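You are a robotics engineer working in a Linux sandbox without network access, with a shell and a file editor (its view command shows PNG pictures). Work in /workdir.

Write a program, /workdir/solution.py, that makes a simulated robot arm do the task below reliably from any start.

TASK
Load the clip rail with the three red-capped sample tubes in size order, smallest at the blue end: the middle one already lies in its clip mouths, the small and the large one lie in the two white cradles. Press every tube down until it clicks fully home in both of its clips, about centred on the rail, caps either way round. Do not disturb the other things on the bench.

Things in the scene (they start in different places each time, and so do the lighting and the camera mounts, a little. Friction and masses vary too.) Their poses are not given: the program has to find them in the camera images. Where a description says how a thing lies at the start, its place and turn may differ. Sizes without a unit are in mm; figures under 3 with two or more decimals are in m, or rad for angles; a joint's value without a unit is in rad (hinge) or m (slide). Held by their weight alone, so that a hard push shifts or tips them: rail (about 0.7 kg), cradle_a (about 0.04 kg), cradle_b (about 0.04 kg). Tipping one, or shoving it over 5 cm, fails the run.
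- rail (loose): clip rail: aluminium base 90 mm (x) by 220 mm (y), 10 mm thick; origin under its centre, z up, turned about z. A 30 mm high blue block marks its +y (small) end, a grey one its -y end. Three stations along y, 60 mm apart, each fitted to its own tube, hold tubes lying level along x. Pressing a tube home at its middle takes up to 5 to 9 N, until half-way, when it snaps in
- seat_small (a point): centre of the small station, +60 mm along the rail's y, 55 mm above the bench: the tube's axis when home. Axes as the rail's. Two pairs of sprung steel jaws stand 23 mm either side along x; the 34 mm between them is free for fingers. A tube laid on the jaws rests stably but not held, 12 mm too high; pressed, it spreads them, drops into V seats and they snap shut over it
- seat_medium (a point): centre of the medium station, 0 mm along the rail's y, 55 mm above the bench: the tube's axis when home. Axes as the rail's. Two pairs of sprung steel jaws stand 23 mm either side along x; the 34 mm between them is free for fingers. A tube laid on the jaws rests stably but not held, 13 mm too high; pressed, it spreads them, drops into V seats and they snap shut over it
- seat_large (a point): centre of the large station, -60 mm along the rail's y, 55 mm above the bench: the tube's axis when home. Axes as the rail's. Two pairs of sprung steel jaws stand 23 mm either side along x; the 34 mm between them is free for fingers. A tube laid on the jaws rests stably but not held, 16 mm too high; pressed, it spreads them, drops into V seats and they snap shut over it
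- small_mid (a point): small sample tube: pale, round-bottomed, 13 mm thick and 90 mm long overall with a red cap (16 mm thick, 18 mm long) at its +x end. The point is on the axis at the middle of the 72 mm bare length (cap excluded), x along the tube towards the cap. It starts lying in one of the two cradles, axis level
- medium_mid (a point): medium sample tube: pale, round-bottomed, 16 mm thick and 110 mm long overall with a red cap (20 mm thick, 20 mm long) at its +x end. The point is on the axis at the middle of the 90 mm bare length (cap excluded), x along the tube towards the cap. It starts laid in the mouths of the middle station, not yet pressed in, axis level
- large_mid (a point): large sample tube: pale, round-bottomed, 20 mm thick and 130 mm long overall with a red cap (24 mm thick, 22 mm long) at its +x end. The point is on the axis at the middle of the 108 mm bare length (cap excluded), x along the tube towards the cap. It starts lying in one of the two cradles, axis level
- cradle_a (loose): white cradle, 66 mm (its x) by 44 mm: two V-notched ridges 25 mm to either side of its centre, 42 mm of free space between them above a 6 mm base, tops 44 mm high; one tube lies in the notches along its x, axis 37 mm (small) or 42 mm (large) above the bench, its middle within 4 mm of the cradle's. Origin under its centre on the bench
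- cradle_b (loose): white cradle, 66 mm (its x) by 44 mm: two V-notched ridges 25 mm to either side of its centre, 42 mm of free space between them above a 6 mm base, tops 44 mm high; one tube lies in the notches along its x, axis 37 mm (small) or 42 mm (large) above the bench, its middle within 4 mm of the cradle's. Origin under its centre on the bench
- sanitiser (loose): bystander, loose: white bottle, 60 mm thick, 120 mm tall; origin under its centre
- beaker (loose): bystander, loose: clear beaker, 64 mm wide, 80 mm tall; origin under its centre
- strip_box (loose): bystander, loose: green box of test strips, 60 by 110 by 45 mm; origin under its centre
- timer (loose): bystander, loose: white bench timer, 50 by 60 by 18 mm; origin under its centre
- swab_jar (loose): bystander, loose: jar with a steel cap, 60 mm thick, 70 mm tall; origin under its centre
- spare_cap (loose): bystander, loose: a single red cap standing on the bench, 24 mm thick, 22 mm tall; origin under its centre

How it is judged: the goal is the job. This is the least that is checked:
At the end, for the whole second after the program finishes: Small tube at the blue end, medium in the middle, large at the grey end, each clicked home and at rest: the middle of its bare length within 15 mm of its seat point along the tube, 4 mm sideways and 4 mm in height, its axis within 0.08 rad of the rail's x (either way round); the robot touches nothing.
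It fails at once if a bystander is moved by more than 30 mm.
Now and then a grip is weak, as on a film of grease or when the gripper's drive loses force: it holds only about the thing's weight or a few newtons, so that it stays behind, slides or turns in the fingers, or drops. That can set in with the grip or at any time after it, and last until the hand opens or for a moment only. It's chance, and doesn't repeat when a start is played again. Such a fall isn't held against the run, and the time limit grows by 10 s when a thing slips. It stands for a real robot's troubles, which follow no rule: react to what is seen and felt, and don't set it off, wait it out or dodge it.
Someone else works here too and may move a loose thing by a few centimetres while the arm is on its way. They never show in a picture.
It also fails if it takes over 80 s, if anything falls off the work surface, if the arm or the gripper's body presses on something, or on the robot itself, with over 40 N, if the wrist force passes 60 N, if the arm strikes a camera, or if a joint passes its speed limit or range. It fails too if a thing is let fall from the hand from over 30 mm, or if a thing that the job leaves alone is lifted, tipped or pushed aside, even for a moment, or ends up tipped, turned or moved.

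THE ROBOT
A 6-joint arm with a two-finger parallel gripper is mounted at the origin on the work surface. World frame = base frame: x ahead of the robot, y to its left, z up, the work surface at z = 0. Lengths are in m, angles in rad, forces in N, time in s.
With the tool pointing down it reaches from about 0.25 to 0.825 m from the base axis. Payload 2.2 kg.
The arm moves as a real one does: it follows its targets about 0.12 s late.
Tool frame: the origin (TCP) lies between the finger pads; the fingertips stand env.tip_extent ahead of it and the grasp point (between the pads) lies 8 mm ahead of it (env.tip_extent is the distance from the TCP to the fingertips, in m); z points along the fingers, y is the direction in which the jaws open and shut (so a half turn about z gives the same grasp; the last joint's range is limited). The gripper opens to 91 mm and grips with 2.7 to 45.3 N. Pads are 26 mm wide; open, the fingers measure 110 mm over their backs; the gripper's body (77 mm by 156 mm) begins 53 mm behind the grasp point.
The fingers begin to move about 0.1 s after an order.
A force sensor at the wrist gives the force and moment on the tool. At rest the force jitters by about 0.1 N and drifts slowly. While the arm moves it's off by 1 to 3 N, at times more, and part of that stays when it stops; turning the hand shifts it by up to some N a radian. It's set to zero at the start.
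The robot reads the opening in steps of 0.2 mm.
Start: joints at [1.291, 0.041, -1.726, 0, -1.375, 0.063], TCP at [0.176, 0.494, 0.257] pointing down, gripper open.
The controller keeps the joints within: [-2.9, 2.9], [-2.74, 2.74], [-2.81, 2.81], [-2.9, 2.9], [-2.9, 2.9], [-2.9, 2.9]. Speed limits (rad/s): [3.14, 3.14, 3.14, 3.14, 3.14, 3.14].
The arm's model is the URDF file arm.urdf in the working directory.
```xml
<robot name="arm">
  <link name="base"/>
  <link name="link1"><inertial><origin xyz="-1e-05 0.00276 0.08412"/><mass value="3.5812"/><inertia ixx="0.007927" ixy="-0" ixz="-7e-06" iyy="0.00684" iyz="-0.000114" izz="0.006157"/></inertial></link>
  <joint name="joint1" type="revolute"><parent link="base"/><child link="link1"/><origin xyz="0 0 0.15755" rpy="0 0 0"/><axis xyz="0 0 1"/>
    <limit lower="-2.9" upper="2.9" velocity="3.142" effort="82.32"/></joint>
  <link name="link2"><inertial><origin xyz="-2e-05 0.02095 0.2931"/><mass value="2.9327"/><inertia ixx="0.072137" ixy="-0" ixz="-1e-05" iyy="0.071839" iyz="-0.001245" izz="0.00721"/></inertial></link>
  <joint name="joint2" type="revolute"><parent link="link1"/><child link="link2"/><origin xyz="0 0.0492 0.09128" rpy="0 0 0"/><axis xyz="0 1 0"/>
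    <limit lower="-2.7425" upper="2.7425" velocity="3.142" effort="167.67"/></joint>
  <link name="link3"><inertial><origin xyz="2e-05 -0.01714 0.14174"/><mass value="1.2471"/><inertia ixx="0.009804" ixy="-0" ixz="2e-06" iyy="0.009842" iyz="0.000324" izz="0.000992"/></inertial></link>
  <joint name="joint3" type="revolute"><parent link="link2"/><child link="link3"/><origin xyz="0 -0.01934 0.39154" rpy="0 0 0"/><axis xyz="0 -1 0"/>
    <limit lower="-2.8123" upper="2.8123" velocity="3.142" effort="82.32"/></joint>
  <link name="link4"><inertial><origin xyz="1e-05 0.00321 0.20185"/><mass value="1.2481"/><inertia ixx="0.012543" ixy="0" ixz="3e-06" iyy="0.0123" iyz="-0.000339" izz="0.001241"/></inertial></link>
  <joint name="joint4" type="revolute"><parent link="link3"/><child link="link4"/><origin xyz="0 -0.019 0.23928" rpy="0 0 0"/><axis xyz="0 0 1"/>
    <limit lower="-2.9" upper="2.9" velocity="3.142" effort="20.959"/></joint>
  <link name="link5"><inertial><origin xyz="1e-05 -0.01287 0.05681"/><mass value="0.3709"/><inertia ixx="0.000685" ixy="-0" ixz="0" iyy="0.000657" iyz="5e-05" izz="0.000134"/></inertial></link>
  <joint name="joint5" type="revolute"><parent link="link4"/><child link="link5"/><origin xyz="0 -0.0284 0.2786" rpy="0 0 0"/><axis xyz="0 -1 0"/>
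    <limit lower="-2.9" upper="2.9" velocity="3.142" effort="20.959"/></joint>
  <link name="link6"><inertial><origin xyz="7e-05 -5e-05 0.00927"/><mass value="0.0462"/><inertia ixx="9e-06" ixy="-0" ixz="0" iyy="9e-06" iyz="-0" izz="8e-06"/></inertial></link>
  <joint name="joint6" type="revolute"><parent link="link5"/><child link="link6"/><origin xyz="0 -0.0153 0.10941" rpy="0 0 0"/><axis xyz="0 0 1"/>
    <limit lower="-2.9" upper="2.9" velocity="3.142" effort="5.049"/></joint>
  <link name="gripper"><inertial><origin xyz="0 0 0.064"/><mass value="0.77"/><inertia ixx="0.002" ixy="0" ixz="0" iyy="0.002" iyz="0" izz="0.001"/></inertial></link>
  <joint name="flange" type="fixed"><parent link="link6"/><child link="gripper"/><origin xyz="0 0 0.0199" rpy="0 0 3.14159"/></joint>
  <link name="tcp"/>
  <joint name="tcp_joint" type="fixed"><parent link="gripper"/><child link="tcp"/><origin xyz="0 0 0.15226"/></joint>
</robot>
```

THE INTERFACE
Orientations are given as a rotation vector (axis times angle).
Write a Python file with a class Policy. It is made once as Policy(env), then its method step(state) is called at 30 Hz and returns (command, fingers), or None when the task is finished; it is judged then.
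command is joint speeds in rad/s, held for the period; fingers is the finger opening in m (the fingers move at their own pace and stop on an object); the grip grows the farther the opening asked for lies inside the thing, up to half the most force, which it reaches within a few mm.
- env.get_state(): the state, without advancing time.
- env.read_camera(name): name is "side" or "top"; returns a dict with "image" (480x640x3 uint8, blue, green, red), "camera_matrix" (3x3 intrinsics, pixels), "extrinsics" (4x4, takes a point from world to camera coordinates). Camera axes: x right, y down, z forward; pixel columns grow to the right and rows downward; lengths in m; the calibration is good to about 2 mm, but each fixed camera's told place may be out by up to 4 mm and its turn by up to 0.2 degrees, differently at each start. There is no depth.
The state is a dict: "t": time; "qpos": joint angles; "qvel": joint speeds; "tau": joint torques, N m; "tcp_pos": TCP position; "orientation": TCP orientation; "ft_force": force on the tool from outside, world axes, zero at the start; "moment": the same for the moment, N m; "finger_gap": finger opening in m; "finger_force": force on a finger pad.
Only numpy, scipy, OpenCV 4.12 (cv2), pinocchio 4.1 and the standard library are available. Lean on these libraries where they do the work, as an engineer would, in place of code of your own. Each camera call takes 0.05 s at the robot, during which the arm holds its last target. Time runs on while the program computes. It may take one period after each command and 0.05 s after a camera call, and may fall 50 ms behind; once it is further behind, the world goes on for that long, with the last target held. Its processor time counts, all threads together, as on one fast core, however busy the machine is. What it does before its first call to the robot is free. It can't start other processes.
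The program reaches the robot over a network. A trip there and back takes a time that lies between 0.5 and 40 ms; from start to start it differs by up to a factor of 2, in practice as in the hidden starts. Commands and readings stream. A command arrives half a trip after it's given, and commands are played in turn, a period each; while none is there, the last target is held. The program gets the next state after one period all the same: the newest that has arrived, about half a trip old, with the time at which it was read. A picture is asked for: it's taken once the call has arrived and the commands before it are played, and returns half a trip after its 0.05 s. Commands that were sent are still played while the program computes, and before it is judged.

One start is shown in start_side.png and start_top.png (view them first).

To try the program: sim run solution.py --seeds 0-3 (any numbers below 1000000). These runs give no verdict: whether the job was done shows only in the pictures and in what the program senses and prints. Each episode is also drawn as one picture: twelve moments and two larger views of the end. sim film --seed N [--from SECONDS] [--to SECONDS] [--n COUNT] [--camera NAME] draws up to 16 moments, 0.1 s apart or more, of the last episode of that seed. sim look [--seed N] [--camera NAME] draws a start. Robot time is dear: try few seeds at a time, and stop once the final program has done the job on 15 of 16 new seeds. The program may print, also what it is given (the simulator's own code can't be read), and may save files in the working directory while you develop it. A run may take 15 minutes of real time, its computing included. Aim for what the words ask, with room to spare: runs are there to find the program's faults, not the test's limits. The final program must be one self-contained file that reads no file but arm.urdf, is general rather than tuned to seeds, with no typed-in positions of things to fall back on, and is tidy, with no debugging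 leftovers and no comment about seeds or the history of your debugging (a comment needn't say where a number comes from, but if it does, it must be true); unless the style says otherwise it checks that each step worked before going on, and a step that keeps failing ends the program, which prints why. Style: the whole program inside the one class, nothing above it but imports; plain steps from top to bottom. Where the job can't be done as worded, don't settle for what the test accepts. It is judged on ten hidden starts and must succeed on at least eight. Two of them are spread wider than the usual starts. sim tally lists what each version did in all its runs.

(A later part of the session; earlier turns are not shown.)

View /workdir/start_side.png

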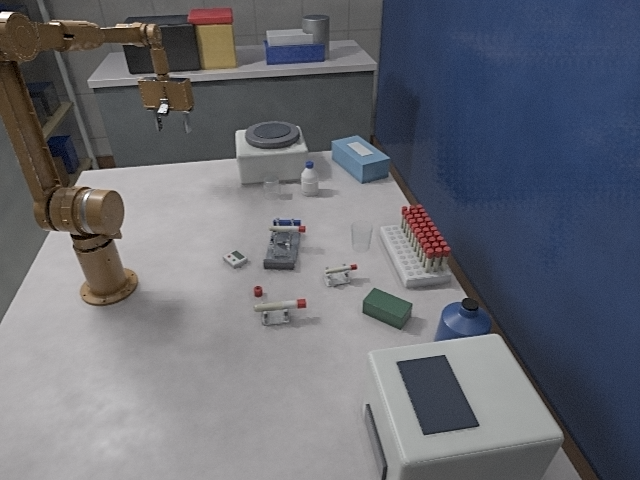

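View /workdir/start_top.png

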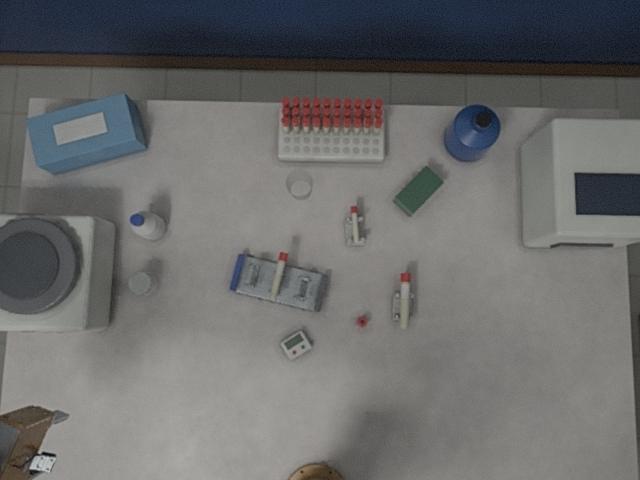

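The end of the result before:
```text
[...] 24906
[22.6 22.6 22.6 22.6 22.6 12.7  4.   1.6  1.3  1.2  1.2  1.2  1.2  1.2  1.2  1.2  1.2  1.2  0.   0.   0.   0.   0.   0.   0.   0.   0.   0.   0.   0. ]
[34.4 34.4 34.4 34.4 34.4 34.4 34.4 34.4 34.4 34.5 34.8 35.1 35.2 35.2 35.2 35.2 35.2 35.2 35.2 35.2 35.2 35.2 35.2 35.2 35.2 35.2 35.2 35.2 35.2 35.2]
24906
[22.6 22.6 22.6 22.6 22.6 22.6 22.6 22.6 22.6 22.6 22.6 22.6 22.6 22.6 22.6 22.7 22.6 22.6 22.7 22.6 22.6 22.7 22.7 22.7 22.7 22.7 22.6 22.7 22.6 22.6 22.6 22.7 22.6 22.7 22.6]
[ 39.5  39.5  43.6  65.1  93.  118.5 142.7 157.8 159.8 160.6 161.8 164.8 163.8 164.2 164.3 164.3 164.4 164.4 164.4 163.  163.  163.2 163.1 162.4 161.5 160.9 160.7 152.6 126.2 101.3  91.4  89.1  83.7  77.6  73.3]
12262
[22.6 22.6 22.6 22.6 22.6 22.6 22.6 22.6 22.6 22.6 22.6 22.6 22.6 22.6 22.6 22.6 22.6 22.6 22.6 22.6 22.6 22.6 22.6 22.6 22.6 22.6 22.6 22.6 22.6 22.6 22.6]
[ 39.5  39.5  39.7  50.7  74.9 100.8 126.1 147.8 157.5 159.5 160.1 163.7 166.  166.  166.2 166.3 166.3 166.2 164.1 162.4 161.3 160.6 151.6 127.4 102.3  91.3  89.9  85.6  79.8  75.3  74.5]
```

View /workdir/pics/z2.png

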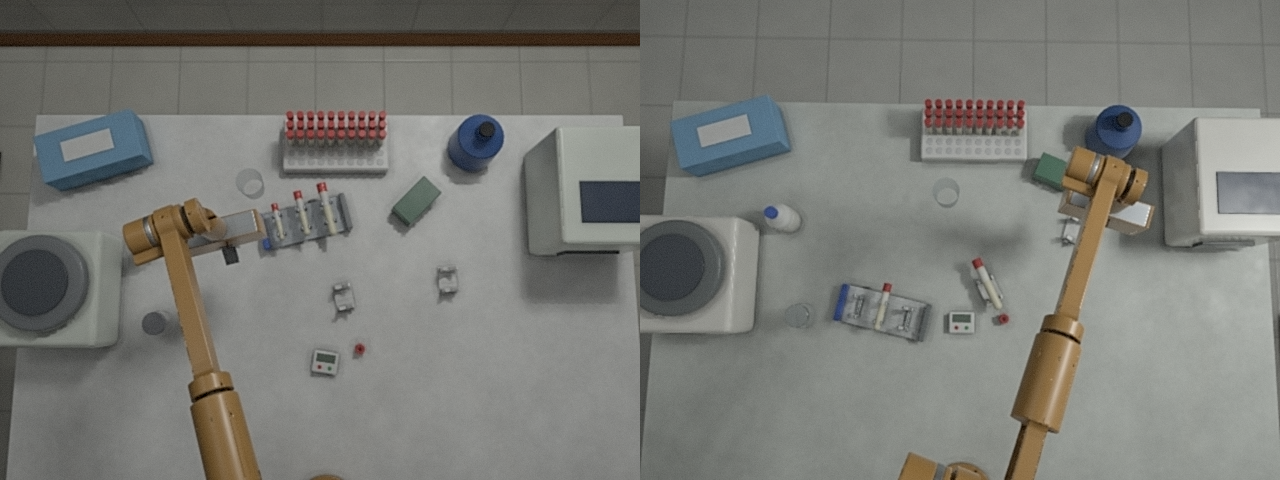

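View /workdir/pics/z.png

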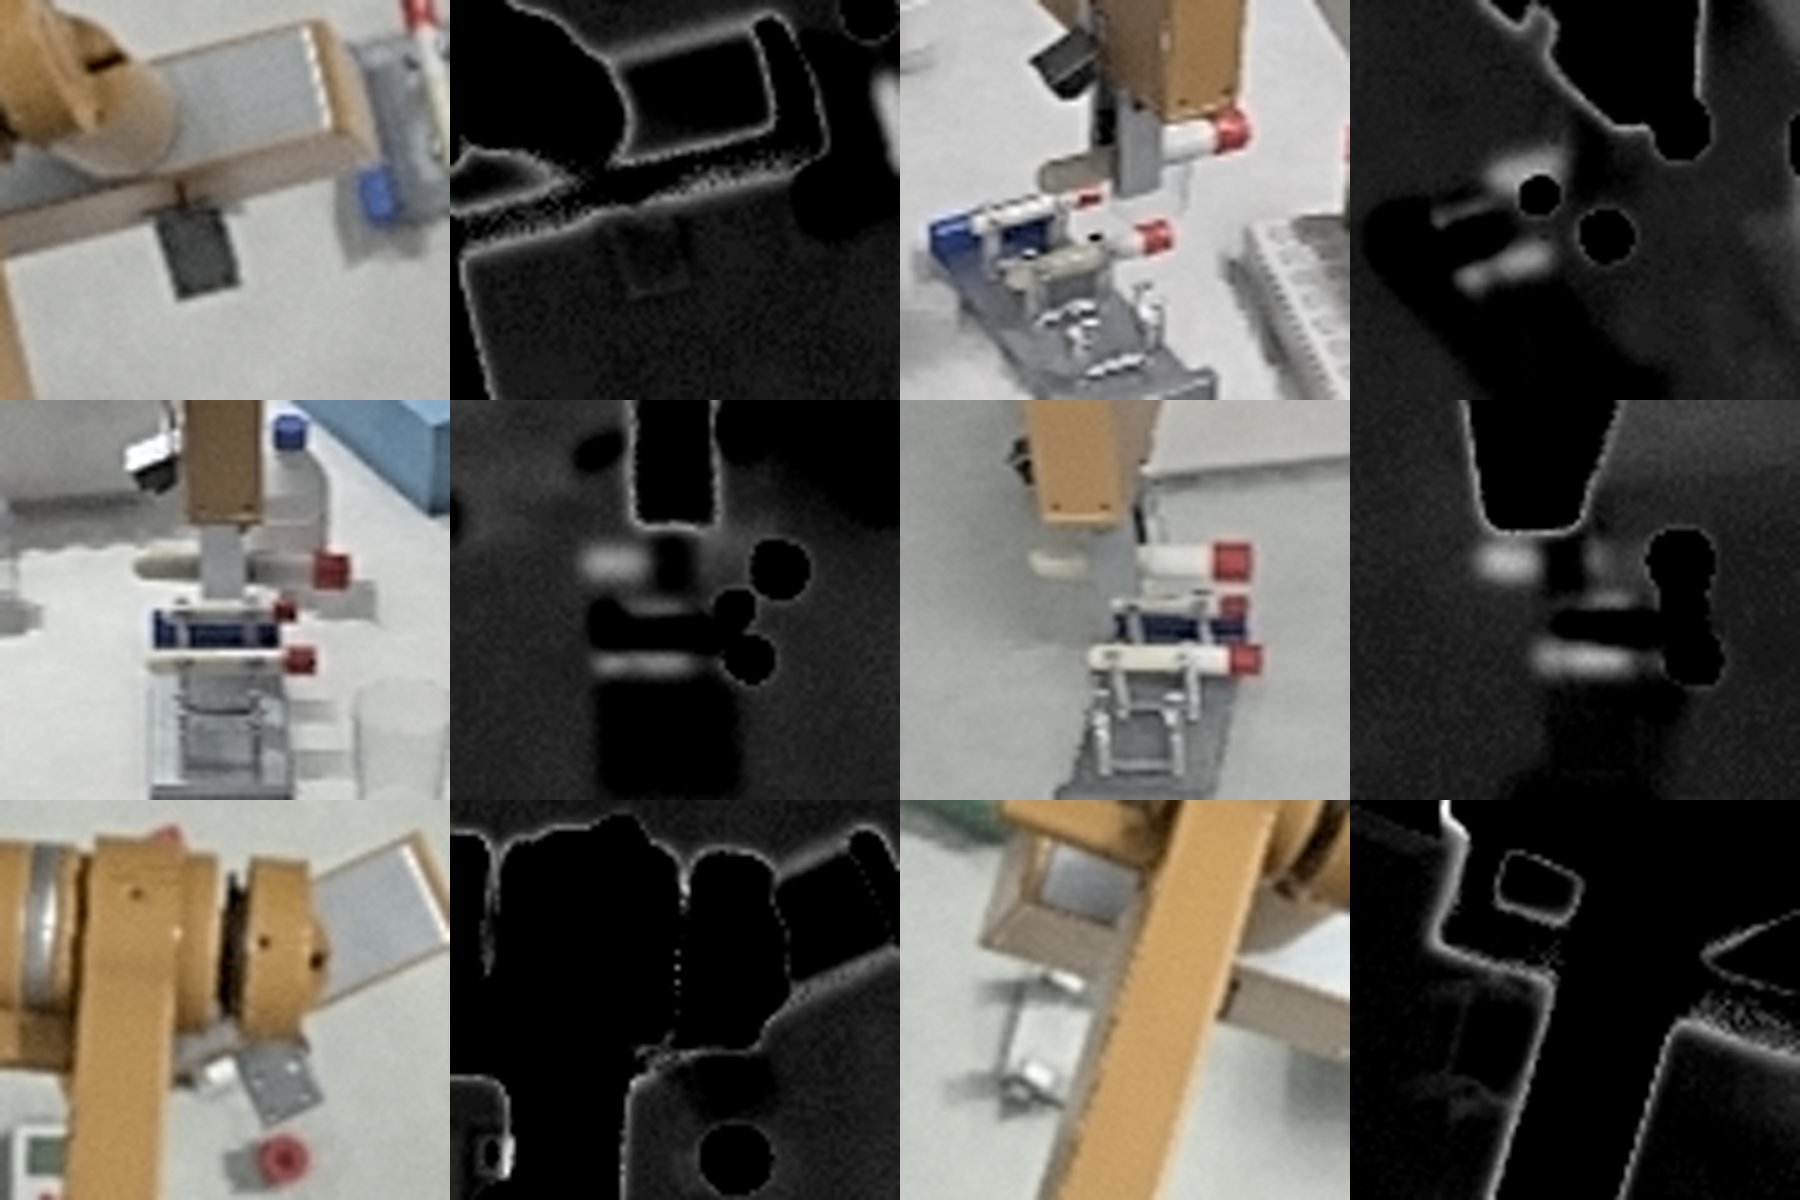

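```bash
cd /workdir; python3 - <<'E'
s=open('work.py').read()
a=s.index('    def rail_corners');b=s.index('    def hand(self)')
s=s[:a]+'''    def area(self, pose, x, y, z=0.0):
        """A grid of points within x and y of a pose, in its frame."""
        return self.place(pose, [[a, b, z] for a in np.linspace(-x, x, 5) for b in np.linspace(-y, y, 5)])

'''+s[b:]
s=s.replace("self.rail_corners(0.08)","self.area(self.rail, 0.085, 0.12, 0.04)").replace("self.rail_corners()","self.area(self.rail, 0.06, 0.125, 0.02)")
s=s.replace("self.place(tube, [[x, y, 0] for x in (-0.065, 0.085) for y in (-0.04, 0.04)])","self.area(tube, 0.085, 0.03)")
s=s.replace('''            outline = self.place(rail, [[x, y, 0.02] for x in (-0.045, 0.045) for y in (-0.08, 0, 0.11)])
            if self.hidden("top", outline, self''','''            if self.hidden("top", self.area(rail, 0.045, 0.11, 0.02), self''')
s=s.replace('''                ends = self.place(pose, [[x, 0, 0] for x in (-0.05, 0, 0.07)])
                if match > max(0.55, rival - 0.02) and not self.hidden("top", ends, self.view["top"]["pose"]):''','''                in_sight = not self.hidden("top", self.area(pose, 0.065, 0), self.view["top"]["pose"])
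                if match > max(0.55, rival - 0.02) and in_sight:''')
s=s.replace("np.linspace(-np.pi / 2, np.pi / 2, 9)]","np.linspace(-1.2, 1.2, 7)]")
a=s.index('        yield from self.fingers(2 * size["r"] - 0.008)');b=s.index('    def lay(')
s=s[:a]+'''
        grasp = self.pose
        self.cap_in_hand = (self.cap_of(name, self.tube[name]) - grasp[:3]) @ self.axes(grasp) * [1, 0, 1]
        for _ in range(3):
            yield from self.fingers(2 * size["r"] - 0.008)
            print("DBG grip", round(self.state["finger_gap"], 4), round(self.state["finger_force"], 1), self.state["ft_force"].round(1))
            if not self.holding(name):
                yield from self.fingers(wide)
                raise self.Retry("the fingers did not close on it")
            weak = yield from self.move(self.above(grasp), speed=0.2, until=lambda: self.weak_below(grasp[2] + 0.025))
            if not weak:
                return
            self.say(f"{name} tube: the grip feels weak")
            disturbed = self.pose[2] > grasp[2] + 0.012
            yield from self.move(grasp, speed=0.08, max_force=5)
            yield from self.wait(0.1)
            yield from self.fingers(wide)
            if disturbed:
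                break
        raise self.Retry("it was put back for a new grip")

'''+s[b:]
open('work.py','w').write(s)
E
cat > t_turn.py <<'E'
    n=0;t0=None;used=0
    def tamper(s,r):
        st=s.state
        if s.t0 is None and st['finger_force']>15 and st['finger_gap']>.018 and st['tcp_pos'][2]>.15: s.t0=st['t']
        if s.t0 and st['t']<s.t0+1.0:
            if s.n%6==0: print('loose',round(st['finger_force'],2))
            s.n+=1
            return r[0],.0199
        return r
E
cat > t_drop.py <<'E'
    t0=None
    def tamper(s,r):
        st=s.state
        k=int(abs(s.shots[0][1]['extrinsics'][0,3])*1e6)
        want=(.0125,.0194)[k%2]
        if s.t0 is None and st['finger_force']>15 and abs(st['finger_gap']-want)<.002 and st['tcp_pos'][2]>.07: s.t0=st['t']+(k//2%10)*.27
        if s.t0 and s.t0<st['t']<s.t0+.25:
            if st['t']<s.t0+.04: print('DROP',want,st['tcp_pos'].round(3))
            return r[0],want+.002
        return r
E
python3 mk.py t_turn.py; sim run dev.py --seeds 3 | grep -v -E ' cal '; python3 mk.py t_drop.py; sim run dev.py --seeds 4,6,7,8 | grep -v -E ' cal | rail \['
```

```text
seed 3: ran (40.69 s, 0.28 s of it while the program computed)
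  peaks (forces smoothed over 0.04 s; joint_speed as a share of its limit): {'wrist_N': 13.55, 'joint_speed': 0.7}
  printed:
      4.0     cand medium 0.9 0.71 [0.4335 0.2132 0.068  0.0734 0.    ] 1 0.0682
      4.0     cand small 0.81 0.73 [ 0.4913 -0.3984  0.037  -0.2416  0.    ] 1 0.0389
      4.0     cand large 0.88 0.57 [ 0.5617 -0.1373  0.042   0.4004  0.    ] 1 0.0439
      4.0     rail [0.4269 0.2128 0.     0.0518 0.    ] 0.002 0.0158 0.0844
      6.1     rail [0.4273 0.2128 0.     0.0518 0.    ] 0.002 0.0159 0.0842
      6.1     cand medium 0.92 0.71 [0.4336 0.213  0.068  0.0764 0.    ] 1 0.0683
      7.3     moved medium False 0.03
      9.7 s  medium tube pressed: 12.0 N at -0.8 mm from the seat's height
     10.8     cand small 0.82 0.74 [ 0.4913 -0.3985  0.037  -0.2416  0.    ] 1 0.0388
     12.9     moved small False 0.71
     15.2     grip 0.0125 22.6 [-0.  -0.3 -0.2]
     16.4     rail [0.4269 0.2128 0.     0.0521 0.    ] 0.004 0.0159 0.0845
     19.1     inhand caps [[0.8, -0.0, -0.8]]
     19.1     inhand -inf [ 0. -0.  3.] 0.0 1 22.6
     19.1     moved medium False 0.14
     21.1     lay True [ 0.5  0.4 -0.4] [-0.7 -0.2  3.7] 22.7
     24.0 s  small tube pressed: 10.2 N at -1.0 mm from the seat's height
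     25.1     cand large 0.89 0.59 [ 0.5617 -0.1373  0.042   0.4004  0.    ] 1 0.0438
     26.9     moved large False 0.53
     29.1     grip 0.0194 22.6 [ 0.1 -0.1  0. ]
    loose 22.65
    loose 12.29
     30.3     rail [0.4269 0.2129 0.     0.0476 0.    ] 0.006 0.0156 0.0849
    loose 1.4
    loose 1.4
    loose 1.39
     32.1     inhand caps [[0.6, 0.0, 0.4], [-32.1, 0.0, -36.9], [-11.6, -0.0, -71.0]]
     32.1     inhand -inf [-0.  0.  3.] 0.0 1 22.6
     32.1     moved small False 0.14
     34.0     lay True [0.6 0.3 0.4] [ 0.1 -0.7  3. ] 22.7
     37.1 s  large tube pressed: 12.9 N at -0.7 mm from the seat's height
     38.9     rail [0.4275 0.2129 0.     0.0512 0.    ] 0.012 0.0158 0.0848
     38.9     cand medium 0.91 0.75 [0.4327 0.2129 0.055  0.0734 0.    ] 2 0.0548
     38.9 s  medium tube lies [ 5.2 -0.3 -0. ] mm from its seat
     38.9     cand small 0.81 0.56 [0.4237 0.2727 0.055  0.0704 0.    ] 1 0.0545
     38.9 s  small tube lies [-0.8 -0.1 -0. ] mm from its seat
     38.9     cand large 0.88 0.81 [0.4267 0.1462 0.0968 0.0704 0.    ] 2 0.0968
     38.9     cand large 0.92 0.65 [0.4284 0.1531 0.055  0.0674 0.    ] 2 0.0549
     38.9     cand large 0.85 0.82 [0.4243 0.2217 0.011  0.0704 0.    ] 2 0.0089
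     38.9 s  large tube lies [-2.1  0.2 -0. ] mm from its seat
     38.9 s  done: all three tubes are home
    log 30617
seed 3 drawn, picture: /workdir/pics/film_29_3.png
1 run
seed 4: ran (48.97 s, 0.38 s of it while the program computed)
  peaks (forces smoothed over 0.04 s; joint_speed as a share of its limit): {'wrist_N': 8.67, 'joint_speed': 0.69}
  printed:
      4.1     cand medium 0.94 0.74 [ 0.5635  0.2499  0.068  -0.2906  0.    ] 1 0.0688
      4.1     cand small 0.9 0.73 [ 0.5332 -0.2317  0.037  -0.5086  0.    ] 1 0.0392
      4.1     cand large 0.94 0.68 [ 0.4514 -0.105   0.042   0.0464  0.    ] 1 0.044
      4.1     cand large 0.88 0.63 [ 0.4175 -0.1045  0.0377  3.0854 -0.39  ] 1 0.0377
      6.4     cand medium 0.93 0.74 [ 0.5634  0.2499  0.068  -0.2896  0.    ] 1 0.0684
      7.6     moved medium False 0.34
     10.0 s  medium tube pressed: 7.6 N at -0.7 mm from the seat's height
     11.1     cand small 0.89 0.73 [ 0.5332 -0.2317  0.037  -0.5086  0.    ] 1 0.0391
     13.1     moved small False 0.76
     15.4     grip 0.0125 22.6 [0.1 0.2 0.2]
     18.9     inhand caps [[-1.7, 0.0, -0.6]]
     18.9     inhand -inf [-0. -0.  3.] 0.0 1 22.6
     18.9     moved medium False 0.8
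     20.8     lay True [0.5 0.6 0.5] [0.  1.2 2.3] 22.6
     23.7 s  small tube pressed: 7.1 N at -0.7 mm from the seat's height
     24.6     cand large 0.94 0.68 [ 0.4514 -0.1051  0.042   0.0464  0.    ] 1 0.0441
     26.6     moved large False 0.65
     28.8     grip 0.0194 22.6 [0.1 0.2 0.1]
    DROP 0.0194 [0.524 0.13  0.173]
    DROP 0.0194 [0.527 0.14  0.173]
     31.6 s  large tube: it has slipped from the fingers
     33.6     cand large 0.73 0.61 [ 0.567   0.2468  0.0541 -0.4916  0.75  ] 2 0.0541
     33.6     cand large 0.95 0.72 [ 0.5396  0.192   0.0808 -0.2936  0.    ] 1 0.0808
     35.4     moved large False 0.29
     37.4     grip 0.0194 22.6 [ 0.1  0.7 -0.2]
     40.5     inhand caps [[-1.8, 0.0, -14.9], [1.4, 0.0, -74.1]]
     40.5     inhand 0.048 [-3.   0.  -5.7] -0.09 1 22.6
     40.5     moved medium False 1.16
     42.3     lay True [0.9 0.5 1.2] [0.1 2.  1.9] 22.6
     45.4 s  large tube pressed: 7.4 N at -0.6 mm from the seat's height
     47.1     cand medium 0.86 0.78 [ 0.5563  0.2412  0.0973 -0.3056  0.    ] 2 0.0973
     47.1     cand medium 0.9 0.72 [ 0.5627  0.2506  0.055  -0.3026  0.    ] 2 0.0535
     47.1 s  medium tube lies [ 6.4  0.9 -0. ] mm from its seat
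     47.1     cand small 0.76 0.54 [ 0.574   0.3094  0.055  -0.2836  0.    ] 2 0.0535
     47.1     cand small 0.77 0.62 [ 0.5814  0.3227  0.007  -0.2806  0.    ] 2 0.0053
     47.1 s  small tube lies [ 0.9  0.6 -0. ] mm from its seat
     47.1     cand large 0.93 0.68 [ 0.5345  0.1867  0.0953 -0.2896  0.    ] 2 0.0953
     47.1     cand large 0.93 0.68 [ 0.5404  0.1942  0.055  -0.2966  0.    ] 2 0.0563
     47.1 s  large tube lies [ 0.8  0.5 -0. ] mm from its seat
     47.1 s  done: all three tubes are home
    log 13075
seed 6: ran (60.96 s, 0.14 s of it while the program computed)
  peaks (forces smoothed over 0.04 s; joint_speed as a share of its limit): {'wrist_N': 41.57, 'joint_speed': 0.69}
  printed:
      4.0     cand medium 0.87 0.71 [ 0.5709  0.1783  0.068  -0.0866  0.    ] 1 0.069
      4.0     cand small 0.82 0.61 [ 0.5743 -0.1357  0.037   0.1674  0.    ] 1 0.039
      4.0     cand large 0.84 0.74 [ 0.4873 -0.3369  0.042   0.5854  0.    ] 1 0.0475
      6.3     cand medium 0.88 0.72 [ 0.5709  0.178   0.068  -0.0836  0.    ] 1 0.0691
      7.7     moved medium False 0.19
     10.1 s  medium tube pressed: 8.4 N at -0.7 mm from the seat's height
     11.1     cand small 0.82 0.62 [ 0.5743 -0.1358  0.037   0.1674  0.    ] 1 0.0392
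     12.8     moved small False 0.66
     15.2     grip 0.0125 22.6 [ 0.2 -0.2  0.2]
     18.2     inhand caps [[-0.3, 0.0, -1.1]]
     18.2     inhand -inf [-0. -0.  3.] 0.0 1 22.7
     18.2     moved medium False 0.44
     20.1     lay True [0.5 0.6 0.5] [-0.   0.9  2.1] 22.6
     23.0 s  small tube pressed: 7.8 N at -0.6 mm from the seat's height
     24.0     cand large 0.84 0.74 [ 0.4873 -0.3369  0.042   0.5854  0.    ] 1 0.0474
     26.3     moved large False 1.5
     28.5     grip 0.0194 22.6 [ 0.1 -0.1  0.1]
    DROP 0.0194 [ 0.535 -0.094  0.174]
    DROP 0.0194 [ 0.537 -0.082  0.174]
     31.9 s  large tube: it has slipped from the fingers
     33.9     cand large 0.85 0.72 [0.5448 0.049  0.011  0.0464 0.    ] 1 0.0147
     35.7     moved large False 0.86
     37.8 s  large tube: the fingers met something on the way down
     39.6     cand large 0.85 0.7 [0.5447 0.0493 0.011  0.0344 0.    ] 1 0.015
     41.0     moved large False 0.94
     43.0 s  large tube: the fingers met something on the way down
     44.9     cand large 0.85 0.71 [0.5447 0.0494 0.011  0.0344 0.    ] 1 0.015
     46.2     moved large False 0.94
     48.3 s  large tube: the fingers met something on the way down
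     50.1     cand large 0.85 0.7 [0.5447 0.0492 0.011  0.0374 0.    ] 1 0.015
     51.5     moved large False 0.96
     53.6 s  large tube: the fingers met something on the way down
     55.4     cand large 0.85 0.7 [0.5447 0.0493 0.011  0.0344 0.    ] 1 0.0152
     56.8     moved large False 0.99
     58.8 s  large tube: the fingers met something on the way down
     59.6 s  giving up: the large tube is not home after 6 attempts
    log 38175
seed 7: ran (49.45 s, 0.47 s of it while the program computed)
  peaks (forces smoothed over 0.04 s; joint_speed as a share of its limit): {'wrist_N': 9.79, 'joint_speed': 0.69}
  printed:
      4.1     cand medium 0.93 0.75 [ 0.5358  0.1457  0.068  -0.1776  0.    ] 1 0.0701
      4.1     cand small 0.86 0.75 [ 0.6044 -0.2655  0.037   0.0644  0.    ] 1 0.0393
      4.1     cand large 0.93 0.67 [ 0.4268 -0.0224  0.042  -0.1996  0.    ] 1 0.0433
      6.5     cand medium 0.92 0.76 [ 0.5357  0.1457  0.068  -0.1776  0.    ] 1 0.0702
      8.0     moved medium False 0.59
     10.4 s  medium tube pressed: 9.3 N at -0.8 mm from the seat's height
     11.4     cand small 0.86 0.76 [ 0.6043 -0.2655  0.037   0.0644  0.    ] 1 0.0393
     13.2     moved small False 0.85
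     15.6     grip 0.0125 22.6 [-0.  -0.3 -0. ]
    DROP 0.0125 [ 0.579 -0.019  0.173]
    DROP 0.0125 [ 0.577 -0.008  0.173]
     18.9 s  small tube: it has slipped from the fingers
     19.3     cand small 0.84 0.72 [0.6093 0.0866 0.007  0.7374 0.    ] 1 0.0112
     20.8     moved small False 0.83
     23.6     grip 0.0125 22.6 [-0.1 -0.2 -0.1]
     27.7     inhand caps [[-0.5, 0.0, -9.4]]
     27.7     inhand 0.03 [ 0.1  0.  -7.1] -0.16 1 22.7
     27.7     moved medium False 0.71
     29.4     lay True [1.1 0.5 3.1] [-0.3 -0.7  1.5] 22.7
     32.3 s  small tube pressed: 6.4 N at -0.9 mm from the seat's height
     33.3     cand large 0.93 0.67 [ 0.4269 -0.0224  0.042  -0.1996  0.    ] 1 0.043
     34.9     moved large False 0.49
     37.1     grip 0.0194 22.6 [-0.2 -0.3  0.2]
     40.6     inhand caps [[-2.0, 0.0, 1.6], [-15.5, 0.0, -32.9], [-14.6, 0.0, -68.5]]
     40.6     inhand -inf [ 0. -0.  3.] 0.0 1 22.6
     40.6     moved small False 0.56
     42.5     lay True [0.7 0.1 0. ] [-0.3  0.2  2.4] 22.6
     45.7 s  large tube pressed: 9.6 N at -0.7 mm from the seat's height
     47.5     cand medium 0.91 0.72 [ 0.5286  0.1399  0.0969 -0.1746  0.    ] 3 0.0969
     47.5     cand medium 0.91 0.74 [ 0.5354  0.1456  0.055  -0.1776  0.    ] 3 0.0564
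     47.5     cand medium 0.86 0.83 [ 0.5427  0.1516  0.009  -0.1746  0.    ] 3 0.0091
     47.5 s  medium tube lies [-4.2 -0.3 -0. ] mm from its seat
     47.5     cand small 0.83 0.55 [ 0.5535  0.2034  0.055  -0.1716  0.    ] 2 0.0554
     47.5     cand small 0.84 0.55 [ 0.5616  0.2126  0.007  -0.1776  0.    ] 2 0.0111
     47.5 s  small tube lies [ 2.6 -0.2 -0. ] mm from its seat
     47.5     cand large 0.91 0.8 [ 0.5181  0.0833  0.0996 -0.1806  0.    ] 2 0.0996
     47.5     cand large 0.94 0.69 [ 0.5252  0.0867  0.055  -0.1776  0.    ] 2 0.0565
     47.5 s  large tube lies [-3.  -0.1 -0. ] mm from its seat
     47.5 s  done: all three tubes are home
    log 16134
seed 8: ran (50.63 s, 0.23 s of it while the program computed)
  peaks (forces smoothed over 0.04 s; joint_speed as a share of its limit): {'wrist_N': 12.24, 'joint_speed': 0.7}
  printed:
      4.2     cand medium 0.88 0.76 [0.4153 0.2692 0.068  0.1974 0.    ] 1 0.0686
      4.2     cand small 0.8 0.66 [ 0.4875 -0.2063  0.037  -0.6086  0.    ] 1 0.0383
      4.2     cand large 0.91 0.66 [ 0.4704 -0.3322  0.042  -0.2806  0.    ] 1 0.0439
      6.5     cand medium 0.88 0.75 [0.4157 0.269  0.068  0.2034 0.    ] 1 0.0687
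      8.0     moved medium False 0.03
     10.4 s  medium tube pressed: 10.4 N at -0.8 mm from the seat's height
     11.6     cand small 0.79 0.65 [ 0.4875 -0.2063  0.037  -0.6086  0.    ] 1 0.0383
     13.5     moved small False 0.37
     15.9     grip 0.0125 22.6 [0.  0.8 0.1]
     19.5     inhand caps [[0.1, 0.0, -2.3]]
     19.5     inhand -inf [-0. -0.  3.] 0.0 1 22.6
     19.5     moved medium False 0.15
     21.4     lay True [0.6 0.7 0.8] [-0.9  1.9  2.8] 22.6
     24.4 s  small tube pressed: 10.0 N at -0.7 mm from the seat's height
     25.5     cand large 0.91 0.66 [ 0.4704 -0.3322  0.042  -0.2806  0.    ] 1 0.044
     27.8     moved large False 0.76
     30.0     grip 0.0194 22.6 [-0.2  0.4  0.1]
    DROP 0.0194 [ 0.462 -0.183  0.173]
     33.6 s  large tube: it has slipped from the fingers
     34.0     cand large 0.86 0.57 [0.4471 0.0932 0.011  0.1434 0.    ] 1 0.013
     35.4     moved large False 0.47
     38.2     grip 0.0194 22.6 [-0.3  0.3 -0.2]
     42.0     inhand caps [[1.2, 0.0, -0.7], [-49.1, -0.0, -33.1], [-29.5, 0.0, -67.6]]
     42.0     inhand -inf [-0.  0. -1.] 0.0 1 22.6
     42.0     moved small True 1.03
     43.9     lay True [1.1 0.5 1.9] [-0.7  2.   2. ] 22.6
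     47.0 s  large tube pressed: 11.7 N at -0.8 mm from the seat's height
     48.9     cand medium 0.88 0.73 [0.4167 0.2687 0.055  0.1914 0.    ] 1 0.0555
     48.9 s  medium tube lies [-3.9  0.9 -0. ] mm from its seat
     48.9     cand small 0.77 0.52 [0.4076 0.328  0.055  0.1914 0.    ] 1 0.0552
     48.9 s  small tube lies [-0.4  0.8 -0. ] mm from its seat
     48.9     cand large 0.9 0.63 [0.4322 0.2104 0.055  0.1944 0.    ] 1 0.0553
     48.9 s  large tube lies [-1.1  0.6 -0. ] mm from its seat
     48.9 s  done: all three tubes are home
    log 28073
seed 4 drawn, picture: /workdir/pics/film_33_4.png
seed 6 drawn, picture: /workdir/pics/film_33_6.png
seed 7 drawn, picture: /workdir/pics/film_33_7.png
seed 8 drawn, picture: /workdir/pics/film_33_8.png
4 run
```

```bash
cd /workdir; python3 - <<'E'
from lib import *
T=[]
for i,t,p in(('38175',33.9,(.545,.06,.02)),('16134',19.3,(.58,.1,.02)),('28073',34,(.447,.12,.02))):
  L,S,C=load('r_'+i);row=[]
  for c in('top','side'):
    im=np.mean([s[1]['image'] for s in S if s[0]==c and abs(s[2]['t']-t)<.2],0).astype('f4');u=C[c]['P']@np.r_[p,1]
    row.append(cv2.resize(cv2.getRectSubPix(im*1.3,(110,90),tuple(u[:2]/u[2])),None,fx=5,fy=5,interpolation=cv2.INTER_CUBIC))
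  T.append(np.vstack(row))
cv2.imwrite('pics/z.png',np.hstack(T).clip(0,255).astype('u1'))
np.set_printoptions(precision=1)
L=load('r_38175')[0];m=L[(L[:,0]>36.6)&(L[:,0]<37.8)];print(np.c_[m[:,0],m[:,[3,8]]*1000,m[:,9:12],m[:,14:17]*1000])
E
```

View /workdir/pics/z.png

```text
[[  36.6   69.4   74.6    0.    -0.1   -0.4  -21.5   -9.1    8.5]
 [  36.6   68.4   73.2    0.    -0.2   -0.3  -17.4   -6.2   18.4]
 [  36.7   67.    72.5    0.1   -0.4   -0.3  -22.2   -5.7   20.2]
 [  36.7   65.5   72.2    0.    -0.1    0.2  -17.8   -3.9    9.6]
 [  36.8   64.1   71.9    0.1   -0.2    0.   -24.2   -6.2    6.9]
 [  36.8   62.6   71.5   -0.1   -0.3    0.5  -12.6  -16.1    8.4]
 [  36.8   61.1   70.6    0.    -0.3    0.2  -13.1  -14.1    6.5]
 [  36.9   59.6   69.4    0.2   -0.6    0.5  -18.6  -18.4    9.9]
 [  36.9   58.1   67.8   -0.4   -0.    -0.2  -14.9  -12.4    0.1]
 [  36.9   56.6   66.1   -0.3    0.2    0.1  -20.    -5.4    6.5]
 [  37.    55.1   64.4   -0.1    0.8    0.   -19.5  -11.     7. ]
 [  37.    53.6   62.6   -0.     0.1    0.   -19.5   -9.8    9.9]
 [  37.    52.2   60.9    0.5   -0.3    0.6  -22.6  -10.2    6.8]
 [  37.    50.7   59.2   -0.5   -0.6    0.7  -12.8   -7.8    9.1]
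 [  37.1   49.2   57.6   -0.3   -0.5    1.   -21.3   -9.8    3.5]
 [  37.1   47.7   56.    -0.2   -1.1    0.4  -19.    -2.    -4.4]
 [  37.1   46.2   54.5   -0.2   -1.     0.7  -21.6  -13.1   18.6]
 [  37.2   44.7   52.9    0.2   -0.1    0.2  -21.2  -10.1   12.1]
 [  37.2   43.2   51.4    0.4   -0.2    0.1  -12.4  -11.5    4.4]
 [  37.2   41.7   49.9    0.    -0.5    0.2  -21.4  -12.3    8.8]
 [  37.3   40.3   48.4   -0.1   -0.6   -0.   -14.9  -16.7   13.1]
 [  37.3   38.8   46.9    0.3   -0.7    0.1  -17.8  -16.9    3.1]
 [  37.4   37.3   45.4    0.3   -0.2    0.   -17.7  -13.2   15.8]
 [  37.4   35.8   43.9    0.6    0.1   -0.7  -13.4  -17.8   11.8]
 [  37.4   34.3   42.4    0.4   -0.6   -0.2  -22.4  -11.3   18.7]
 [  37.5   34.4   41.1   -2.9   -0.6   23.   701.5  428.4   28.5]
 [  37.5   34.7   41.    -6.    -1.3   33.4  642.3 1162.2  161.6]
 [  37.5   35.5   40.9   -8.7   -1.6   38.8  678.6 1665.5  227.1]
 [  37.5   36.7   40.9  -10.6   -1.9   41.4  672.  2026.5  266. ]
 [  37.6   38.2   40.9   -9.5   -2.3   40.6  523.8 1874.9  278.7]
 [  37.6   39.7   40.9   -9.3   -3.1   40.5  413.4 1848.6  284.1]
 [  37.6   40.9   40.9   -9.4   -3.2   40.5  406.1 1838.9  283.5]
 [  37.7   41.6   40.9   -9.5   -3.2   40.6  409.9 1838.9  276.2]
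 [  37.7   42.    40.9   -8.8   -3.1   37.7  356.6 1712.4  265.2]
 [  37.8   42.1   41.    -6.5   -3.1   28.1  133.5 1297.6  209.6]
 [  37.8   42.1   41.1   -5.    -3.    21.   -11.7  988.7  167.6]]
```

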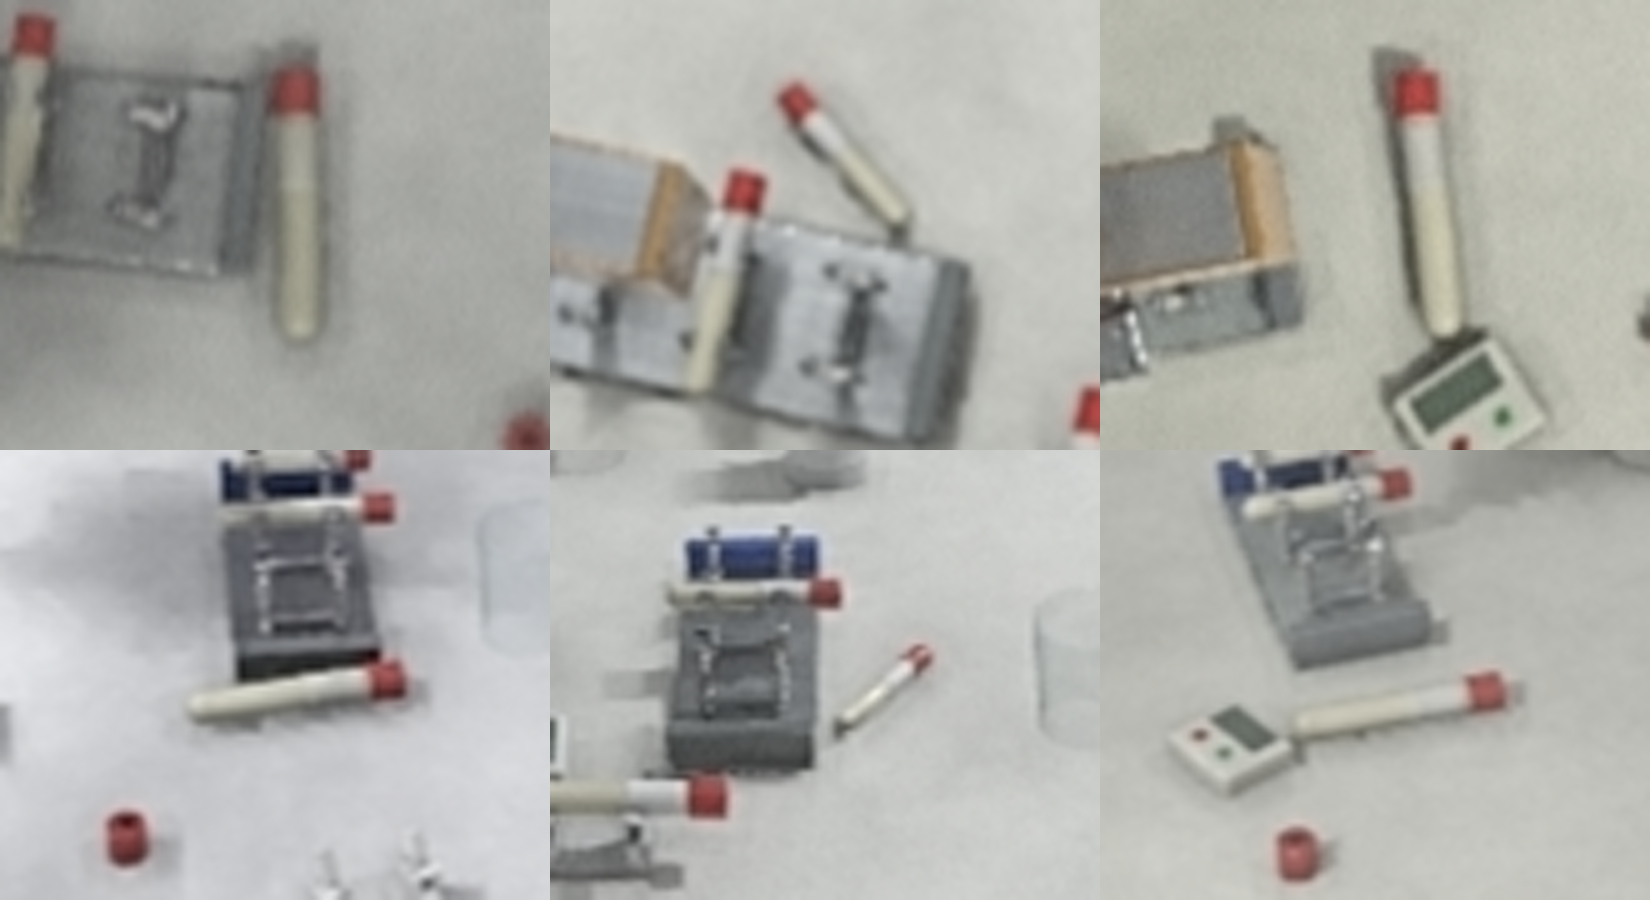

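```bash
cd /workdir; grep -c roll_clear work.py; python3 - <<'E'
s=open('work.py').read()
assert 'roll_clear' not in s
def rep(a,b):
    global s
    assert a in s,a
    s=s.replace(a,b)
rep("CARRY_SPEED = 0.35","CARRY_SPEED = 0.3")
rep('''                if not self.on_station(name):
                    yield from self.pick(name)
''','''                if not self.on_station(name):
                    yield from self.reach(name)
                    yield from self.pick(name)
''')
a=s.index('    def pick(');b=s.index('        self.cap_in_hand = (self.cap_of')
s=s[:a]+'''    def reach(self, name):
        """Lower the open fingers around the middle of a tube."""
        size, tube = self.TUBES[name], self.tube[name]
        grasp = self.aligned(self.lifted(tube, -0.003))
        grasp[4] = np.clip(grasp[4], -0.5, 0.5)
        along, sideways, height = self.from_seat(name)
        if abs(along) < 0.03 and abs(sideways) < 0.008 and height > -0.008:
            if height < 0.004:
                raise self.Abort(f"the {name} tube is clipped in off-centre; pulling it out could lift the rail")
            grasp[:2] -= along * self.axes(self.rail)[:2, 0]       # the fingers only fit between the clips
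        on_rail = self.over_rail(tube[:3])
        grasp[2] = max(grasp[2], self.BASE_TOP * on_rail + self.tip + 0.001 + self.PAD * abs(np.sin(grasp[4])))

        for play in (0.009, 0.006, 0.004):
            if on_rail or not self.over_rail(self.area(grasp, self.PAD, size["r"] + play + 0.009)).any():
                break
        else:
            yield from self.roll_clear(name)
            raise self.Retry("it lay against the rail")
        self.opening = 2 * (size["r"] + play)
        yield from self.look_from(self.above(grasp), ("side",))
        if self.cap_moved(name):
            raise self.Retry("it has moved")

        in_cradle = tube[2] == size["start_z"]
        clear_z = max(grasp[2] + 0.03, 0.09 if on_rail else 0.07)
        if ((yield from self.move(self.lifted(grasp, clear_z - grasp[2]), speed=0.25, max_force=8))
                or (yield from self.move(grasp, speed=0.045 if in_cradle else 0.035, max_force=4))):
            if self.pose[2] - self.tip > tube[2] - 0.002:
                if tube[2] < 0.018 and not on_rail:
                    yield from self.raise_hand()
                    yield from self.roll_clear(name)
                raise self.Retry("the fingers met something on the way down")

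    def roll_clear(self, name):
        """Roll a fallen tube away from what it lies against, under the shut fingertips."""
        size, tube = self.TUBES[name], self.tube[name]
        across = self.axes(tube)[:, 1]

        def crowding(direction):
            beside = self.area(tube, 0.03, 0.008) + (size["r"] + 0.009) * direction
            return 10 * self.over_rail(beside).mean() + self.clutter_at(beside)

        away = min((across, -across), key=crowding)
        top = np.r_[tube[:2], tube[2] + size["r"] + self.tip]
        yaw = self.aligned(np.r_[top, tube[3] + np.pi / 2, 0])[3]
        self.opening = 0.0
        yield from self.move(self.above(np.r_[top, yaw, 0]))
        for rolled in (size["r"] - 0.001, 2 * size["r"] - 0.004):   # the tips may overhang by as much as it is to roll
            start = np.r_[top + (self.PAD - rolled) * away, yaw, 0]
            yield from self.move(self.lifted(start, self.pose[2] - start[2]), speed=0.1)
            yield from self.move(self.lifted(start, min(self.pose[2] - start[2], 0.03)), speed=0.15, max_force=6)
            yield from self.move(self.lifted(start, -0.006), speed=0.025, max_force=2.5)
            print("DBG roll", round(1000 * (self.pose[2] - start[2]), 1), self.state["ft_force"].round(1))
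            if self.pose[2] > start[2] + 0.003:
                return
            yield from self.move(self.lifted(self.pose, -0.001), speed=0.02)
            yield from self.move(self.pose + np.r_[2 * (rolled - 0.001) * away, 0, 0], speed=0.04)
            yield from self.wait(0.2)
            print("DBG rolled", self.state["ft_force"].round(1))
            yield from self.move(self.lifted(self.pose, 0.005), speed=0.05)
            top += (rolled - 0.001) * away
            tube[:2] = top[:2]

    def pick(self, name):
        """Close the fingers on a tube and lift it; put it back if the grip feels weak."""
        size, grasp, wide = self.TUBES[name], self.pose, self.opening
'''+s[b:]
rep("    SEAT_Z = 0.055\n","    PAD = 0.013              # half the width of a finger pad\n    SEAT_Z = 0.055\n    BASE_TOP = 0.010\n")
rep("0.002 + 0.013 * abs","0.002 + self.PAD * abs")
rep('''    def area(self''','''    def over_rail(self, points):
        """Which points lie over the rail's base."""
        return np.all(abs((points - self.rail[:3]) @ self.axes(self.rail))[..., :2] < (0.046, 0.111), axis=-1)

    def area(self''')
a=s.index('    def free_patch');b=s.index('    def find_rail')
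s=s[:a]+'''    def clutter_at(self, points):
        """The share of the points at which the first top view showed an edge."""
        u, v = self.project(self.camera["top"]["P"], points).T
        return np.mean(ndimage.map_coordinates(self.clutter, [v, u], order=0, cval=1) > 0.025)

    def free_patch(self):
        """A nearby place on the bench with nothing around it."""
        patch = np.mgrid[-0.13:0.13:0.004, -0.09:0.09:0.004, 0:1].reshape(3, -1).T
        places = np.mgrid[0.36:0.61:0.04, -0.36:0.31:0.04, 0:1].reshape(3, -1).T
        return min(places, key=lambda p: self.clutter_at(p + patch) + 0.02 * np.linalg.norm(p[:2] - self.pose[:2]))[:2]

'''+s[b:]
rep('''        for share in np.cumsum(rates) / rates.sum():
            if until() or np.linalg.norm(self.state["ft_force"] - rest_force) > max_force:
                return True
            self.pose = start + share * way
            previous, self.q = self.q, self.joints_for(self.pose, self.q)
            yield (self.q - previous) / self.DT, self.opening
        return False
''','''        for share in np.cumsum(rates) / rates.sum():
            if until() or np.linalg.norm(self.state["ft_force"] - rest_force) > max_force:
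                # The target runs ahead of the arm: take it back to where the arm is.
                reached = (self.hand()[0] - start[:3]) @ way[:3] / (way[:3] @ way[:3])
                stop = start + np.clip(reached, 0, share) * way
                periods = 2 + int(np.linalg.norm((stop - self.pose)[:3]) / 0.008)
                for pose in np.linspace(self.pose, stop, periods + 1)[1:]:
                    yield self.command(pose)
                return True
            yield self.command(start + share * way)
        return False

    def command(self, pose):
        previous, self.q, self.pose = self.q, self.joints_for(pose, self.q), pose
        return (self.q - previous) / self.DT, self.opening
''')
rep('''        yield from self.move(self.lifted(home, -0.0025), speed=0.022, max_force=16)
        yield from self.wait(0.25)
''','''        stopped = yield from self.move(self.lifted(home, -0.0025), speed=0.022, max_force=18)
        if not stopped:
            yield from self.wait(0.25)
''')
rep("if too_high > 0.0015 or force < 3.5:","if too_high > 0.0015 or not (stopped or force > 3):")
rep('''            disturbed = self.pose[2] > grasp[2] + 0.012
''','''            disturbed = self.hand()[0][2] > grasp[2] + 0.005
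''')
# stereo: do not reuse spots that belong to tubes already home
rep('''    def caps_in_space(self, spot):
        """The places above the bench where a top-view spot pairs with a spot of the side view."""''','''    def unclaimed_spots(self, camera, name):
        """The red spots that are neither decoys nor the caps of other tubes that are home."""
        claimed = [self.project(self.camera[camera]["P"], self.red_centre(camera, other, self.tube[other]))
                   for other in self.home - {name}] + (self.decoys if camera == "top" else [])
        return [spot for spot in self.view[camera]["spots"] if all(np.linalg.norm(spot - c) > 1.5 for c in claimed)]

    def caps_in_space(self, spot, side_spots):
        """The places above the bench where a top-view spot pairs with a spot of the side view."""''')
rep('for other in self.view["side"]["spots"]:','for other in side_spots:')
rep('''        for spot in self.view["top"]["spots"]:
            if any(np.linalg.norm(spot - decoy) < 1.5 for decoy in self.decoys):
                continue
            caps = self.caps_in_space(spot)
''','''        side_spots = self.unclaimed_spots("side", name)
        for spot in self.unclaimed_spots("top", name):
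            caps = self.caps_in_space(spot, side_spots)
''')
rep("0.2 * (abs(pose[2] - height) < 0.015)","0.2 * (abs(cap[2] - height) < 0.015)")
rep('''        if rise == 0 and abs(rest - pose[2]) < 0.0055:''','''        if rise == 0 and -0.005 < pose[2] - rest < (0.012 if rest == rests[-1] else 0.0065):''')
open('work.py','w').write(s)
E
sed -i 's/s.t0+1.0/s.t0+1.3/; s/,.0199$/,.01998/' t_turn.py
python3 mk.py t_turn.py; sim run dev.py --seeds 3 | grep -v -E ' cal ' | sed -n '1,2p;16,$p'; python3 mk.py t_drop.py; sim run dev.py --seeds 6 | grep -v -E ' cal | rail \[' | sed -n '1,2p;16,$p'
```

```text
0
seed 3: ran (50.78 s, 0.21 s of it while the program computed)
  peaks (forces smoothed over 0.04 s; joint_speed as a share of its limit): {'wrist_N': 23.54, 'joint_speed': 0.7}
     19.7     inhand caps [[0.6, 0.0, -10.0]]
     19.7     inhand 0.023 [ 1.   0.  -1.1] -0.13 1 22.6
     19.7     moved medium False 0.18
     21.7     lay True [ 0.9  0.6 -1.7] [-0.6 -0.7  3.9] 22.7
     24.6 s  small tube pressed: 9.0 N at -0.9 mm from the seat's height
     25.7     cand large 0.89 0.59 [ 0.5617 -0.1374  0.042   0.4004  0.    ] 1 0.0439
     27.5     moved large False 0.53
     29.9     grip 0.0194 22.6 [ 0.2 -0.   0.1]
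     30.1 s  large tube: the grip feels weak
     31.4     grip 0.0194 22.6 [ 0.3 -0.2  0. ]
    loose 22.65
    loose 11.61
     32.6     rail [0.427  0.2129 0.     0.0493 0.    ] 0.008 0.0157 0.0848
    loose 0.14
    loose 0.0
    loose 0.0
    loose 0.0
     34.5 s  large tube: it has slipped from the fingers
     34.9     cand large 0.89 0.62 [ 0.5253 -0.1562  0.0389 -2.9026 -0.36  ] 1 0.0389
     36.7     moved large False 0.45
     39.0     grip 0.0196 22.2 [-0.9 -1.1  3.9]
     40.2     rail [0.427  0.2129 0.     0.0488 0.    ] 0.006 0.0156 0.0847
     42.0     inhand caps [[0.1, -0.0, -0.4], [102.5, -0.0, -25.8], [121.9, -0.0, -59.9]]
     42.0     inhand -inf [-3.  -0.  -7.9] -0.0 -1 22.6
     42.0     moved medium False 0.16
     44.2     lay True [ 0.5  0.4 -4.4] [-0.4 -1.9  1.8] 22.6
     47.3 s  large tube pressed: 12.7 N at -0.7 mm from the seat's height
     49.1     rail [0.4272 0.2129 0.     0.0497 0.    ] 0.008 0.0158 0.0847
     49.1     cand medium 0.9 0.73 [0.4328 0.2131 0.055  0.0734 0.    ] 1 0.0548
     49.1 s  medium tube lies [ 5.5 -0.  -0. ] mm from its seat
     49.1     cand small 0.82 0.56 [0.425  0.2729 0.055  0.0704 0.    ] 1 0.0545
     49.1 s  small tube lies [ 0.7  0.  -0. ] mm from its seat
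     49.1     cand large 0.93 0.68 [ 0.4272  0.1532  0.055  -3.0936  0.    ] 1 0.0546
     49.1 s  large tube lies [-3.1  0.4 -0. ] mm from its seat
     49.1 s  done: all three tubes are home
    log 30617
seed 3 drawn, picture: /workdir/pics/film_34_3.png
1 run
seed 6: stopped at 62.92 s: the program stopped with an error, or used up its computing time (62.92 s, 0.14 s of it while the program computed)
  peaks (forces smoothed over 0.04 s; joint_speed as a share of its limit): {'wrist_N': 9.95, 'joint_speed': 0.69}
     12.8     moved small False 0.66
     15.3     grip 0.0125 22.7 [ 0.1 -0.3  0.2]
     18.6     inhand caps [[-0.3, 0.0, -1.2]]
     18.6     inhand -inf [-0. -0.  3.] 0.0 1 22.6
     18.6     moved medium False 0.48
     20.6     lay True [0.9 0.7 0. ] [0.1 1.5 3. ] 22.7
     23.5 s  small tube pressed: 7.9 N at -0.7 mm from the seat's height
     24.5     cand large 0.84 0.72 [ 0.4874 -0.3369  0.042   0.5854  0.    ] 1 0.0473
     26.7     moved large False 1.51
     29.1     grip 0.0194 22.6 [-0.  -0.2  0. ]
    DROP 0.0194 [ 0.529 -0.125  0.174]
    DROP 0.0194 [ 0.531 -0.115  0.174]
     32.7 s  large tube: it has slipped from the fingers
     34.8     cand large 0.85 0.71 [0.527  0.0326 0.011  0.2854 0.    ] 1 0.0153
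     36.6     moved large False 0.97
     39.8     grip 0.0194 22.6 [ 0.  -0.2 -0.2]
     43.7     inhand caps [[-0.4, 0.0, 0.4], [-29.4, -0.0, -30.3], [-17.0, -0.0, -64.7]]
     43.7     inhand -inf [ 0. -0. -1.] 0.0 1 22.6
     43.7     moved medium False 1.12
     45.6     lay True [1.1 0.4 1. ] [0.1 1.9 2.4] 22.6
     48.6 s  large tube pressed: 9.4 N at -0.5 mm from the seat's height
     50.4     cand medium 0.89 0.69 [ 0.5718  0.1781  0.055  -0.0866  0.    ] 1 0.0568
     50.4 s  medium tube lies [-0.1  0.7 -0. ] mm from its seat
     50.4     cand small 0.84 0.7 [ 0.5791  0.2359  0.0622 -0.0416 -0.18  ] 1 0.0622
     50.4 s  small tube lies [ 2.2 -1.   7.2] mm from its seat
     50.4     cand large 0.85 0.69 [ 0.5671  0.1182  0.055  -0.0866  0.    ] 1 0.0562
     50.4 s  large tube lies [ 0.2  0.6 -0. ] mm from its seat
     50.9     cand small 0.83 0.69 [ 0.579   0.236   0.0622 -0.0416 -0.18  ] 1 0.0622
     52.3     moved small False 0.3
     54.7 s  small tube pressed: 6.5 N at -0.6 mm from the seat's height
     56.5     cand medium 0.84 0.77 [ 0.5642  0.1713  0.0968 -0.0896  0.    ] 2 0.0968
     56.5     cand medium 0.89 0.69 [ 0.572   0.1781  0.055  -0.0866  0.    ] 2 0.0568
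     56.5 s  medium tube lies [-0.2  0.8 -0. ] mm from its seat
     56.5     cand small 0.84 0.72 [ 0.579   0.2356  0.0635 -0.0356 -0.21  ] 1 0.0635
     56.5 s  small tube lies [ 2.  -1.3  8.5] mm from its seat
     56.5     cand large 0.86 0.7 [ 0.5671  0.1182  0.055  -0.0866  0.    ] 1 0.0563
     56.5 s  large tube lies [ 0.1  0.7 -0. ] mm from its seat
     57.0     cand small 0.84 0.7 [ 0.5789  0.2358  0.0621 -0.0416 -0.18  ] 1 0.0621
     58.5     moved small False 0.33
     60.8 s  small tube pressed: 6.7 N at -0.6 mm from the seat's height
     62.6     cand medium 0.84 0.77 [ 0.5641  0.1713  0.0967 -0.0896  0.    ] 2 0.0967
     62.6     cand medium 0.89 0.68 [ 0.5719  0.1781  0.055  -0.0866  0.    ] 2 0.0568
     62.6 s  medium tube lies [-0.2  0.7 -0. ] mm from its seat
     62.6     cand small 0.83 0.71 [ 0.5789  0.2355  0.0634 -0.0326 -0.21  ] 1 0.0634
     62.6 s  small tube lies [ 1.9 -1.5  8.4] mm from its seat
     62.6     cand large 0.85 0.69 [ 0.5671  0.1182  0.055  -0.0866  0.    ] 1 0.0562
     62.6 s  large tube lies [ 0.1  0.6 -0. ] mm from its seat
     62.6 s  giving up: the tubes do not stay home
    log 38175
seed 6 drawn, picture: /workdir/pics/film_35_6.png
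1 run
```

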